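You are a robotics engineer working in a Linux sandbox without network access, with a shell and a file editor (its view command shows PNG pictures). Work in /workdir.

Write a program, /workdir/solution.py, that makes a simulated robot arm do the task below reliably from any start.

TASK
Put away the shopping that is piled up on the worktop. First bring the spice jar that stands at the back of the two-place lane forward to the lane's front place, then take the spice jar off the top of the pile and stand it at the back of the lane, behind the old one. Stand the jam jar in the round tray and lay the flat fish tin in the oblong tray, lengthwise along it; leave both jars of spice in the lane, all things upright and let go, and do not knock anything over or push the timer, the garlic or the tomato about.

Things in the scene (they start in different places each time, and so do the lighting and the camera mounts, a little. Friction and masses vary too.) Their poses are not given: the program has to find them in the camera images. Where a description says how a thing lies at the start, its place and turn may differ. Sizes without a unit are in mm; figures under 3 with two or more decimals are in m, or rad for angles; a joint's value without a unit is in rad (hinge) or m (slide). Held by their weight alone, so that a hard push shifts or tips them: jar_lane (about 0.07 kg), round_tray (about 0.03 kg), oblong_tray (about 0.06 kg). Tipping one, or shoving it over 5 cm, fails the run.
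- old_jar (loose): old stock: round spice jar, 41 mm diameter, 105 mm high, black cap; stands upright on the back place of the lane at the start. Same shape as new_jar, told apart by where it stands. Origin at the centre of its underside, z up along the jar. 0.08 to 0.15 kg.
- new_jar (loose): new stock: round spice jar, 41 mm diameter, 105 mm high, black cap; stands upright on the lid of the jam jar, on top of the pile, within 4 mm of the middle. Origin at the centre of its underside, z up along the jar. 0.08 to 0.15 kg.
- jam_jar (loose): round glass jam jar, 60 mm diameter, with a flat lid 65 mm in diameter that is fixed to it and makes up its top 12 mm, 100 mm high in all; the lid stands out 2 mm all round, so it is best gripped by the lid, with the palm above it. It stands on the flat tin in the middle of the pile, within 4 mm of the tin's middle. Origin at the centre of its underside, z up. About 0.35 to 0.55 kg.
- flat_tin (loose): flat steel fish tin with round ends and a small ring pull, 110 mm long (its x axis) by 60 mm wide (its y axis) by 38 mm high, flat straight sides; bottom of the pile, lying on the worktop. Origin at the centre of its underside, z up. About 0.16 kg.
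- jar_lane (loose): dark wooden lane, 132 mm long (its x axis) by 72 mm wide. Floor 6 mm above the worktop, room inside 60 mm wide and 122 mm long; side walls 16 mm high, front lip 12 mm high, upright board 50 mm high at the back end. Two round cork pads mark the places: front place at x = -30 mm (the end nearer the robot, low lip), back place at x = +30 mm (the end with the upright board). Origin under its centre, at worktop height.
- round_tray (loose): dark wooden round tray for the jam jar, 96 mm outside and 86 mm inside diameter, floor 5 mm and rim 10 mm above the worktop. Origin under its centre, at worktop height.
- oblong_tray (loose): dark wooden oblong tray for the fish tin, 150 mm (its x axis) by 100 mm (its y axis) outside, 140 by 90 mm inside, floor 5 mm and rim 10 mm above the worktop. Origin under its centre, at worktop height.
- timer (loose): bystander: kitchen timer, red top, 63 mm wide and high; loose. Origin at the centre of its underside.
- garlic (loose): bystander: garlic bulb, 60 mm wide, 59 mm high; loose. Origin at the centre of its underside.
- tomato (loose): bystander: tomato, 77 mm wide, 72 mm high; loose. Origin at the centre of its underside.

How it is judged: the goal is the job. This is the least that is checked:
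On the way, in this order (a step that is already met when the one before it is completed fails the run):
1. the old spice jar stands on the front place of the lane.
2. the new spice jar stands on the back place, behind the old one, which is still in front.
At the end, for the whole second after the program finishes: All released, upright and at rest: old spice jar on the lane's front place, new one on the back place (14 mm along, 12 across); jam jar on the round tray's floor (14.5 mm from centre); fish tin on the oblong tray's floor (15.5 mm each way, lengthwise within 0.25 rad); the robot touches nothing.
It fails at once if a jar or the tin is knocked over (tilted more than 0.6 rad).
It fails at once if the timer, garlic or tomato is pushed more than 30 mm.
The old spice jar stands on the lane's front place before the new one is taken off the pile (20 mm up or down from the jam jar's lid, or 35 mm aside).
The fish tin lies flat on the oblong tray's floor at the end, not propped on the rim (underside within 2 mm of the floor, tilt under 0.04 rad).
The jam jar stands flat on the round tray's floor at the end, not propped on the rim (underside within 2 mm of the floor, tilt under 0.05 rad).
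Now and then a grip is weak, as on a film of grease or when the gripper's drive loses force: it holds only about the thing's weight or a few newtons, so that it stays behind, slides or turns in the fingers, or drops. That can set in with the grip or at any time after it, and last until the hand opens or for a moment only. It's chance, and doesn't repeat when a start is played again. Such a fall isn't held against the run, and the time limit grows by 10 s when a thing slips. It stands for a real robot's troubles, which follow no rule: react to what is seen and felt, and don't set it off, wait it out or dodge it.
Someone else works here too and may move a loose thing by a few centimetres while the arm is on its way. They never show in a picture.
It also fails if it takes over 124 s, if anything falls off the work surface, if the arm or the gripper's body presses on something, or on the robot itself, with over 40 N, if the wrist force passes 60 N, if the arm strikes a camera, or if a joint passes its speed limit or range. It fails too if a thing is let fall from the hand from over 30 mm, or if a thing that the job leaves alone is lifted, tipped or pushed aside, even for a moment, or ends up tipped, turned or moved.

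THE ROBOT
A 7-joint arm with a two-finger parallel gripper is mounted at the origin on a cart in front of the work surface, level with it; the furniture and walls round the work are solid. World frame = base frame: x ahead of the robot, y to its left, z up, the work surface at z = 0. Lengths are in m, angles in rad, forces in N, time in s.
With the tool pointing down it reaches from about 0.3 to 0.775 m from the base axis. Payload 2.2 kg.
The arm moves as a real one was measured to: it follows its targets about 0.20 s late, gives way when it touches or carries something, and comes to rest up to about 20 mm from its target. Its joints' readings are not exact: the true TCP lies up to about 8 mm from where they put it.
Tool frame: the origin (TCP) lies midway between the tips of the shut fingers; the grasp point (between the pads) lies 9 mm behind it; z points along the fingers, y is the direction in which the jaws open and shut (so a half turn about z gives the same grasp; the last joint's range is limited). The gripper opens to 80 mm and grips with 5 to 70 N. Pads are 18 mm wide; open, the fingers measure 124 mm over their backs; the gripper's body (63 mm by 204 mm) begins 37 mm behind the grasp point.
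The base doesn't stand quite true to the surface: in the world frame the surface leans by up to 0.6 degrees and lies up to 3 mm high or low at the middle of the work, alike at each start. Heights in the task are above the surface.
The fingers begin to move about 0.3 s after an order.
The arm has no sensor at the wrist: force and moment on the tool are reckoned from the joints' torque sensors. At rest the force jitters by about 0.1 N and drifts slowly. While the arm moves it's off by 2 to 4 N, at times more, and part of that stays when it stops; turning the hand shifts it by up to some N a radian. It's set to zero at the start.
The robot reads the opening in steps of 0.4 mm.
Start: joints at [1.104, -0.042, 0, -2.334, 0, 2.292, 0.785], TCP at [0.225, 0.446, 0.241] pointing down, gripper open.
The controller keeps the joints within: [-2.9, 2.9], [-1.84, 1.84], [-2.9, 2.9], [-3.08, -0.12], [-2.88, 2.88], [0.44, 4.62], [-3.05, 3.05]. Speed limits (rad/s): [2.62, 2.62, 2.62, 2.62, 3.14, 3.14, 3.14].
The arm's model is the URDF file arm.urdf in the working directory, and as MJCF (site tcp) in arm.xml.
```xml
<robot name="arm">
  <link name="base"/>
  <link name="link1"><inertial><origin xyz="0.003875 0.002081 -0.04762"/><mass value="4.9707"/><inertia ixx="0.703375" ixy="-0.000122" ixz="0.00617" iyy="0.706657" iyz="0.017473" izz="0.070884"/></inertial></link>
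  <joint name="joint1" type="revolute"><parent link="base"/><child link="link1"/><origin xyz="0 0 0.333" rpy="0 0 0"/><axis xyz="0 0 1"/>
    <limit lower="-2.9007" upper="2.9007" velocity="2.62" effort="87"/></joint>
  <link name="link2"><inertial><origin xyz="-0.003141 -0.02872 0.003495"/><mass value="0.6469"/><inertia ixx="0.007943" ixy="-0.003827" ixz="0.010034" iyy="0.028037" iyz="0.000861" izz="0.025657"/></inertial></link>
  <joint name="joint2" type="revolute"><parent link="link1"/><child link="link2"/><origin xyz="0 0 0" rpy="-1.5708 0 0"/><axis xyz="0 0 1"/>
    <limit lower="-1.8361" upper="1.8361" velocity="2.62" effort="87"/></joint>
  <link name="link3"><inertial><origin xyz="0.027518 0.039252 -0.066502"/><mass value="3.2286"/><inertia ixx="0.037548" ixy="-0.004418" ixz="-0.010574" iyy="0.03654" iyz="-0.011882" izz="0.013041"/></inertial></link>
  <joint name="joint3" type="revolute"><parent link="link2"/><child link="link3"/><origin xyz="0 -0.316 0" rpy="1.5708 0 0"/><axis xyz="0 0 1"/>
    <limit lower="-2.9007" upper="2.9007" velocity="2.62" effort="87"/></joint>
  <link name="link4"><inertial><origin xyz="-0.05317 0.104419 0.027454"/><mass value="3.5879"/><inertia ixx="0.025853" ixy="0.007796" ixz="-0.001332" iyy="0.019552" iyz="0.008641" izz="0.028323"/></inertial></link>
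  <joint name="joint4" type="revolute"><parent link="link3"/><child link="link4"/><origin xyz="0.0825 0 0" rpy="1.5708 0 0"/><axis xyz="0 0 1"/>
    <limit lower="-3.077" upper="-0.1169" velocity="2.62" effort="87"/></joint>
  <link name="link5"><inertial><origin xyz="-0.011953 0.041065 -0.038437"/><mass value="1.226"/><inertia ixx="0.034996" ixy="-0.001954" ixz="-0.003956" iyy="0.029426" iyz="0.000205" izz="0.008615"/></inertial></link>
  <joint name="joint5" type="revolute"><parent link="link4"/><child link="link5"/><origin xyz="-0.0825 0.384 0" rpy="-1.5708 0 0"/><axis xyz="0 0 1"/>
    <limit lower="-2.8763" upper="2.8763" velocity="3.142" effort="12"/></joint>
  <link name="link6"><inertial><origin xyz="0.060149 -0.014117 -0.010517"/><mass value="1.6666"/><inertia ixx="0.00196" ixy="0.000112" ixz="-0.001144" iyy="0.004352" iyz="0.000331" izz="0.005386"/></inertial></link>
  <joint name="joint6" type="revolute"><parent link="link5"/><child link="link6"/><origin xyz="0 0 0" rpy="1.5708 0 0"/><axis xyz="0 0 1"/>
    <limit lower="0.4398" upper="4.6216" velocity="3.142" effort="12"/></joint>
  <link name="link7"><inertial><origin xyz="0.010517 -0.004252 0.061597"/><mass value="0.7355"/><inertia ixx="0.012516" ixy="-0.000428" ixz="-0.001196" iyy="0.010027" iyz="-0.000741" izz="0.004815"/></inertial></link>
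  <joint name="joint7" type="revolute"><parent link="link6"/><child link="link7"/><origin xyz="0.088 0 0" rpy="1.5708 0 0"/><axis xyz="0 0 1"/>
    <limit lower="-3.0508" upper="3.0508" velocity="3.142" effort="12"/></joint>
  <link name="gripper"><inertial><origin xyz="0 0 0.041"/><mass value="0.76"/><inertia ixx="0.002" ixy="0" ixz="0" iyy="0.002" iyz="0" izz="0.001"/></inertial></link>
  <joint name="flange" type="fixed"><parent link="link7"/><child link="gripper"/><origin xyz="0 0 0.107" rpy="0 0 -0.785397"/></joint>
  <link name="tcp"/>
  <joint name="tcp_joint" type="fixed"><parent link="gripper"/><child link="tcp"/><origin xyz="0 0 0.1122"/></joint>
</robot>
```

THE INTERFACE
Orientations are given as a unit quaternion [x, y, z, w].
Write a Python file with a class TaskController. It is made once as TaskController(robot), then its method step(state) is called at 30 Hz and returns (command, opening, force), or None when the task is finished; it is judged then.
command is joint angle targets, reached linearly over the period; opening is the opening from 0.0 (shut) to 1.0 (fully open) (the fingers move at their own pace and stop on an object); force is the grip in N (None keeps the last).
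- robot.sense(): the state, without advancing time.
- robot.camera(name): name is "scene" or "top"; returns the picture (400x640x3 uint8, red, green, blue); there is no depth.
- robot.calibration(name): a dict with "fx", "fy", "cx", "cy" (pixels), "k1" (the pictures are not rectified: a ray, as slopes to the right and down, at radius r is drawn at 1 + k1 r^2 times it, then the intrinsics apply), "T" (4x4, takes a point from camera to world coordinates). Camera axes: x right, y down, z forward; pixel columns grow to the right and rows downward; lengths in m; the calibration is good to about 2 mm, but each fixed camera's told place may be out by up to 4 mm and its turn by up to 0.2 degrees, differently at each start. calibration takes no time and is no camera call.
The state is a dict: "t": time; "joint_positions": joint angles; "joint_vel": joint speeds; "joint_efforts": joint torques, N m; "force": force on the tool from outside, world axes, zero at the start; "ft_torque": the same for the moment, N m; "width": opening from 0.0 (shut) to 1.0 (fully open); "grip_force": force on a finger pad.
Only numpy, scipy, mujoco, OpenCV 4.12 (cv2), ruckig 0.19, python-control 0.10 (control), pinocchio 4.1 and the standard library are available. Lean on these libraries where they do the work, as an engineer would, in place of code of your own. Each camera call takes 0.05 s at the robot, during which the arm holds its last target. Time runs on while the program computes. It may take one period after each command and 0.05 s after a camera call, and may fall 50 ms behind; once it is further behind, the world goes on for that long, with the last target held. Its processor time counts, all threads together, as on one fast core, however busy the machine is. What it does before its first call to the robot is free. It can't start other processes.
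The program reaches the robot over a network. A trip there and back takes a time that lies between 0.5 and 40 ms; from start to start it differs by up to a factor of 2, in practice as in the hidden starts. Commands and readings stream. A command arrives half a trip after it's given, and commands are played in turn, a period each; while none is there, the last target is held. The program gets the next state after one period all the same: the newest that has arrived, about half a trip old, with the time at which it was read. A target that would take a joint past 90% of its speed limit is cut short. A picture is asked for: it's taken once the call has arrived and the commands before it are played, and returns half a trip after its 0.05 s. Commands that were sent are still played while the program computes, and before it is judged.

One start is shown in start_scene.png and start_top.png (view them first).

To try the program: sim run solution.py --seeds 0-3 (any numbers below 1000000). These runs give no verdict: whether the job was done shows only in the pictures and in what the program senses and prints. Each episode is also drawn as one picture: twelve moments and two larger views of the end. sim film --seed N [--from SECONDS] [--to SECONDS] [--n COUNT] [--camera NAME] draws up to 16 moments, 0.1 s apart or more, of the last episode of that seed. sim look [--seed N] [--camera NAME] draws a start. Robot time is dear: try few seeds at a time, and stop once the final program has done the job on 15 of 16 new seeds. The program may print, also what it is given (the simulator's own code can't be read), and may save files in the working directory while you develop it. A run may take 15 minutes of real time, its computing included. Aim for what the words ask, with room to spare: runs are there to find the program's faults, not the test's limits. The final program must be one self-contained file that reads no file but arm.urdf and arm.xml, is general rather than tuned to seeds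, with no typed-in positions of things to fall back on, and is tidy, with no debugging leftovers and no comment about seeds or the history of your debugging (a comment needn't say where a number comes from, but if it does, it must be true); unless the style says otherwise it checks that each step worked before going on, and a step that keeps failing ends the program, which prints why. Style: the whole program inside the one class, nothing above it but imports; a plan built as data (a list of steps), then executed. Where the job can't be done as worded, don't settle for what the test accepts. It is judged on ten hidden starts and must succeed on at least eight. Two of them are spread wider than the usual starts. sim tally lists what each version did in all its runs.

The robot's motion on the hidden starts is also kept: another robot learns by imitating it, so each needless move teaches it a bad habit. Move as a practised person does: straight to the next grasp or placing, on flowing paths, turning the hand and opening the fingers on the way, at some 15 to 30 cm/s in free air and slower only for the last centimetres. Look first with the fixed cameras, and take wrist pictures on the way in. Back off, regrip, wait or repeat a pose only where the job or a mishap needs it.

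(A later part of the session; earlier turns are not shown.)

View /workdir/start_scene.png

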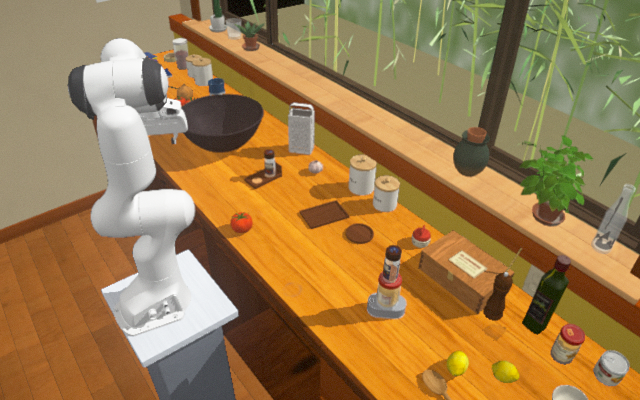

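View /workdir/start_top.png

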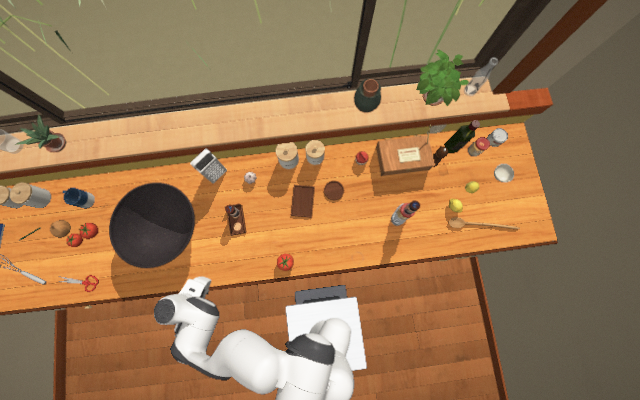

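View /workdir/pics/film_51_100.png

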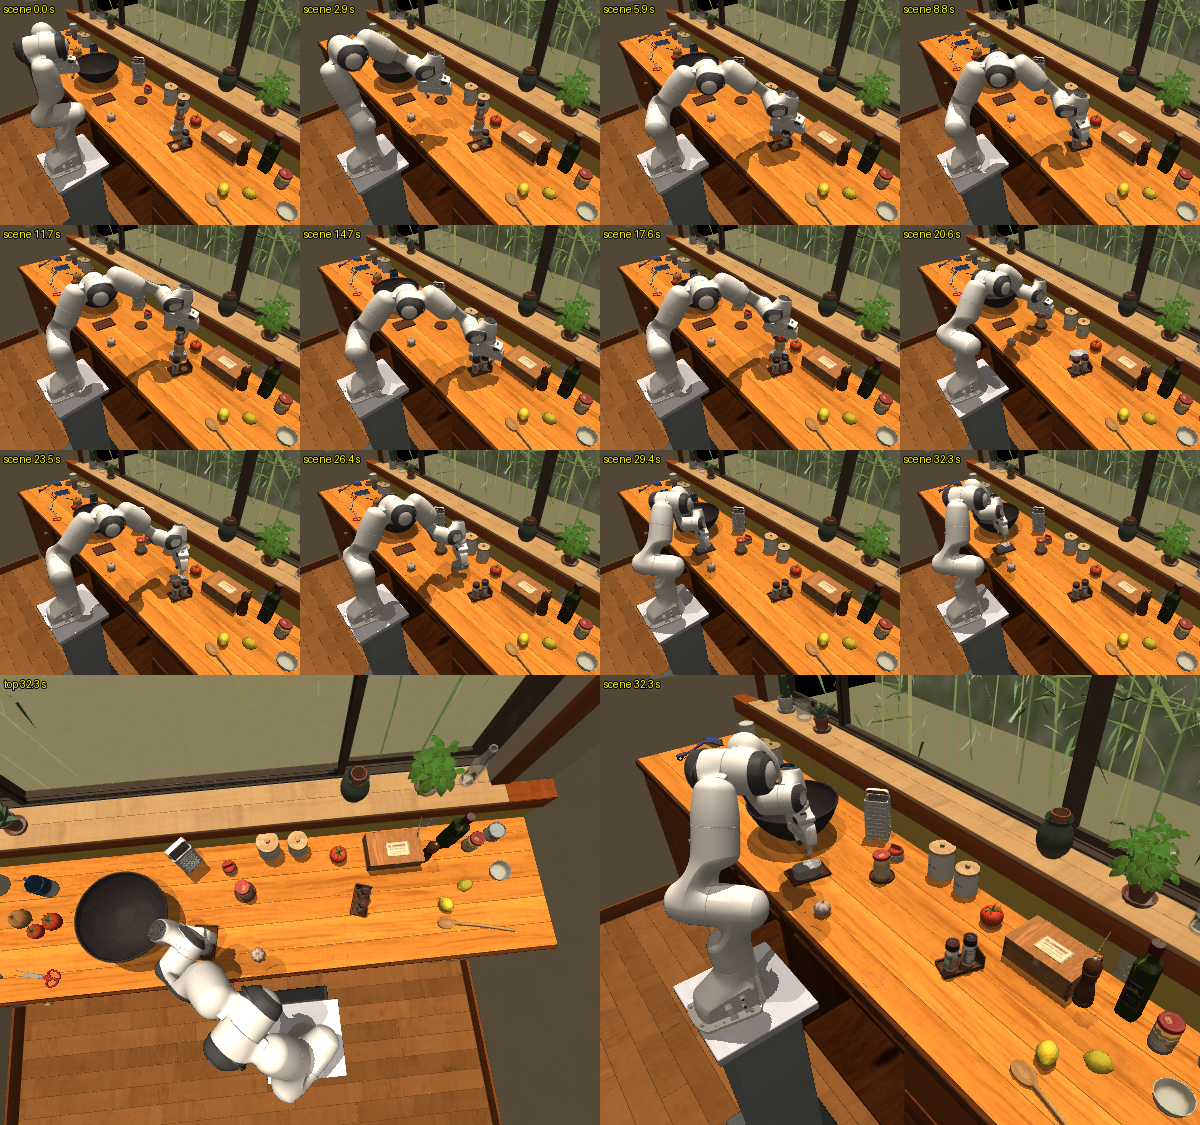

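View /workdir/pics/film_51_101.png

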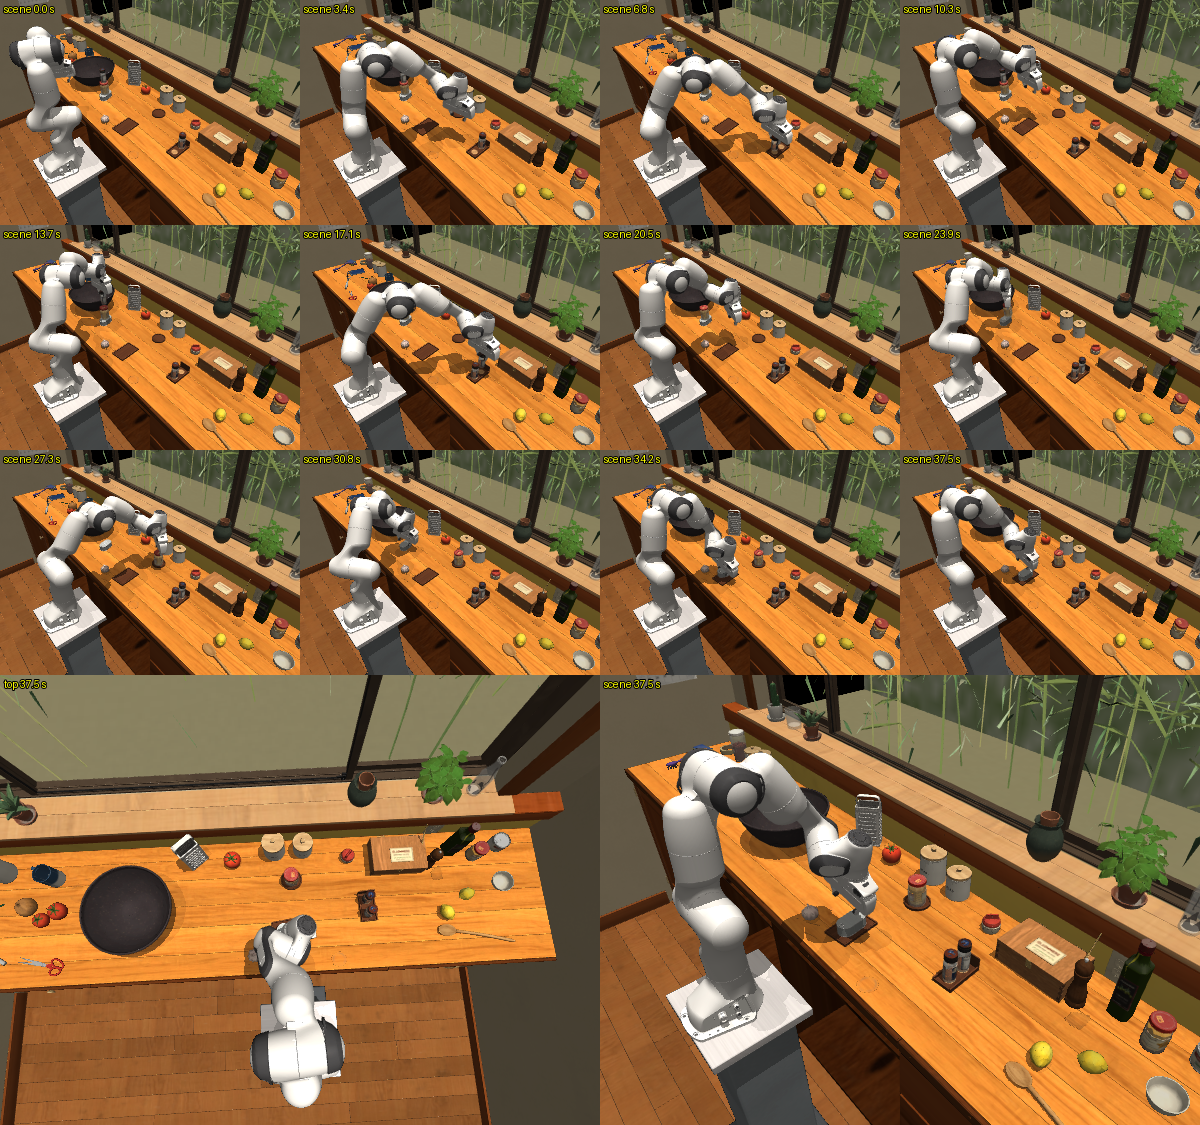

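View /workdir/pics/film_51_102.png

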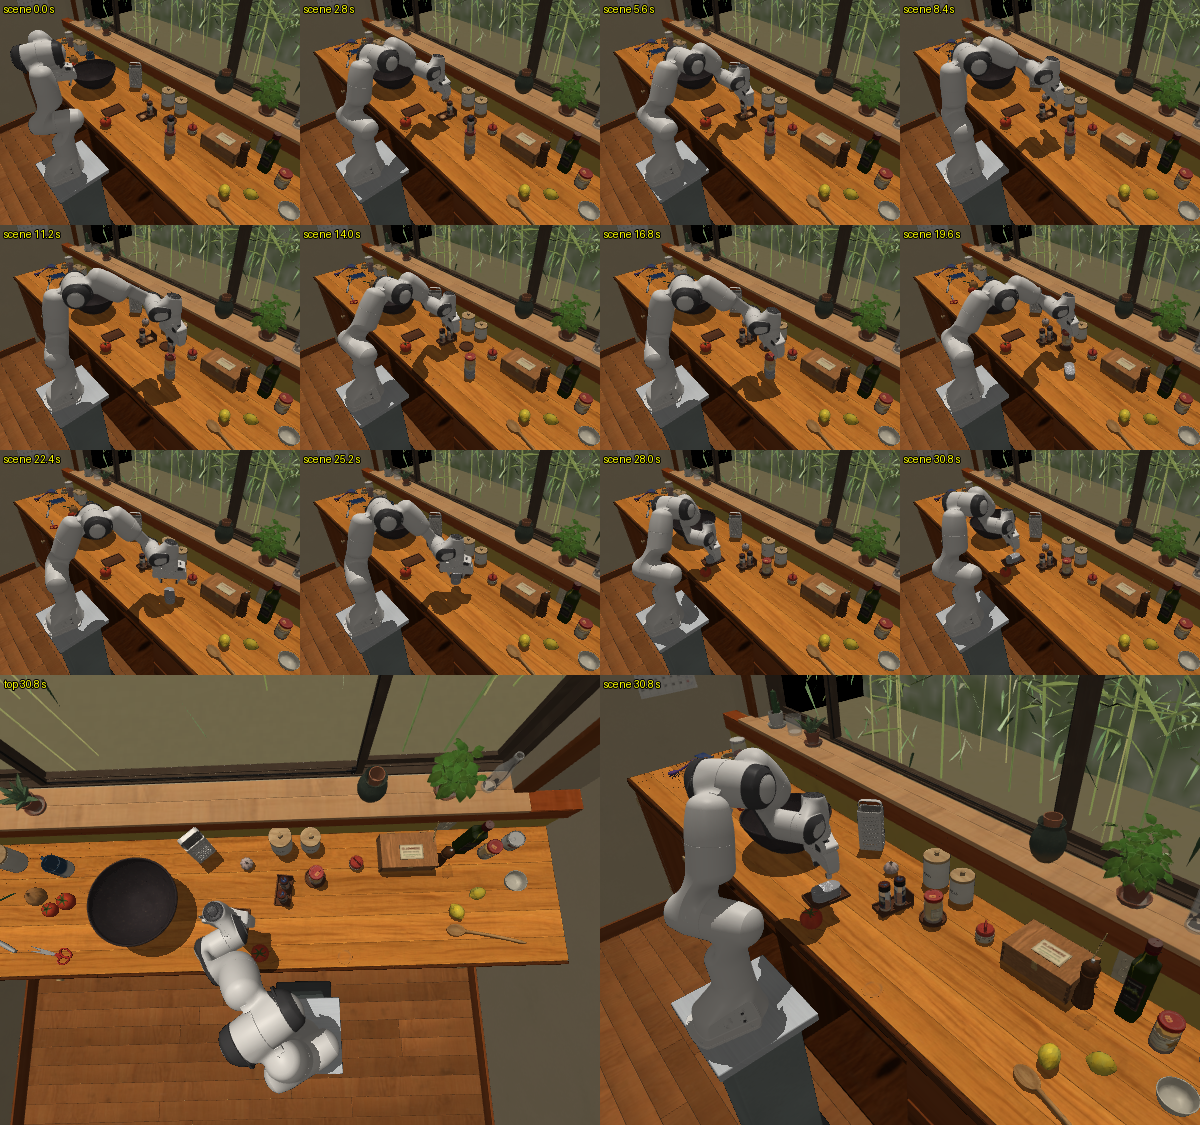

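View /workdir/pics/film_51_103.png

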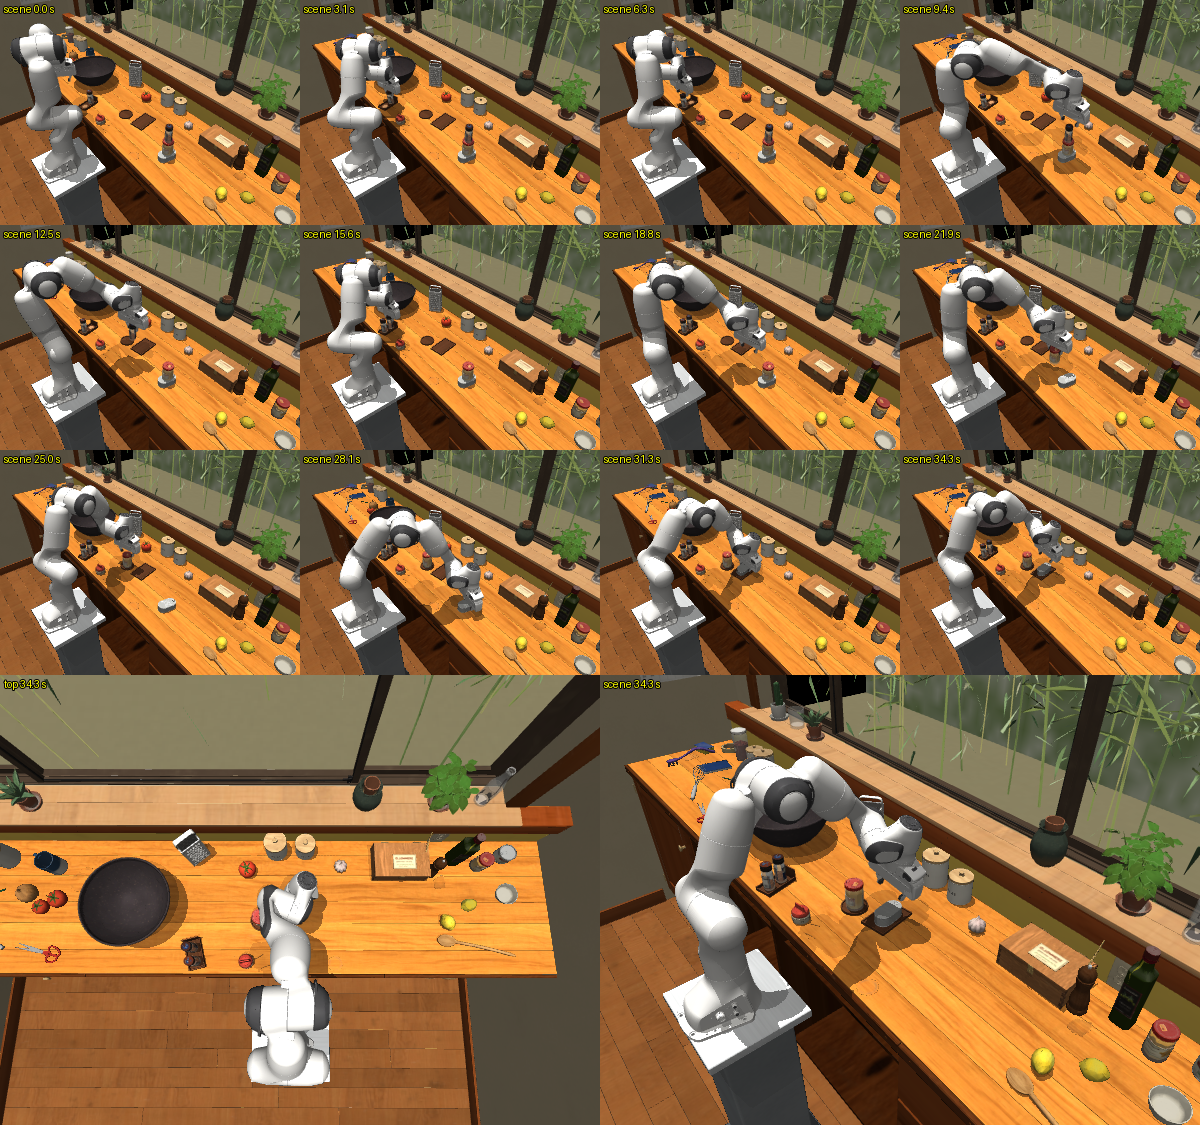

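```bash
cd /workdir && OMP_NUM_THREADS=1 sim run solution.py --seeds 104-107
```

```text
seed 104: ran (32.61 s, 0.42 s of it while the program computed)
  peaks (forces smoothed over 0.04 s; joint_speed as a share of its limit): {'wrist_N': 7.76, 'joint_speed': 0.29}
  printed:
     31.3 s: all put away; off their places by (along, across, mm): old_jar [0.7 0.4], new_jar [-0.2 -0.4], jam_jar [-0.   1.9], flat_tin [-0.3 -1.5]
seed 105: ran (32.9 s, 0.47 s of it while the program computed)
  peaks (forces smoothed over 0.04 s; joint_speed as a share of its limit): {'wrist_N': 6.6, 'joint_speed': 0.52}; upsets: ['round_tray was moved 29 mm at 21.5 s']
  printed:
     21.7 s: round_tray has moved by 30 mm
     31.6 s: all put away; off their places by (along, across, mm): old_jar [0.9 2.3], new_jar [0.5 0.2], jam_jar [ 1.5 -0.4], flat_tin [ 3.  -0.4]
seed 106: ran (33.87 s, 0.62 s of it while the program computed)
  peaks (forces smoothed over 0.04 s; joint_speed as a share of its limit): {'wrist_N': 8.15, 'joint_speed': 0.29}
  printed:
     32.5 s: all put away; off their places by (along, across, mm): old_jar [0.1 0.8], new_jar [ 0.9 -0.2], jam_jar [1.4 1. ], flat_tin [2.5 1.7]
seed 107: ran (33.24 s, 0.66 s of it while the program computed)
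  peaks (forces smoothed over 0.04 s; joint_speed as a share of its limit): {'wrist_N': 8.56, 'joint_speed': 0.48}
  printed:
     21.0 s: jam_jar: slipping in the fingers, putting it down
     31.9 s: all put away; off their places by (along, across, mm): old_jar [ 1.1 -0.1], new_jar [ 0.4 -1.3], jam_jar [-2.1 -3.7], flat_tin [ 0.2 -0.7]
seed 104 drawn, picture: /workdir/pics/film_55_104.png
seed 105 drawn, picture: /workdir/pics/film_55_105.png
seed 106 drawn, picture: /workdir/pics/film_55_106.png
seed 107 drawn, picture: /workdir/pics/film_55_107.png
4 run
```

View /workdir/pics/film_55_104.png

View /workdir/pics/film_55_105.png

View /workdir/pics/film_55_106.png

View /workdir/pics/film_55_107.png

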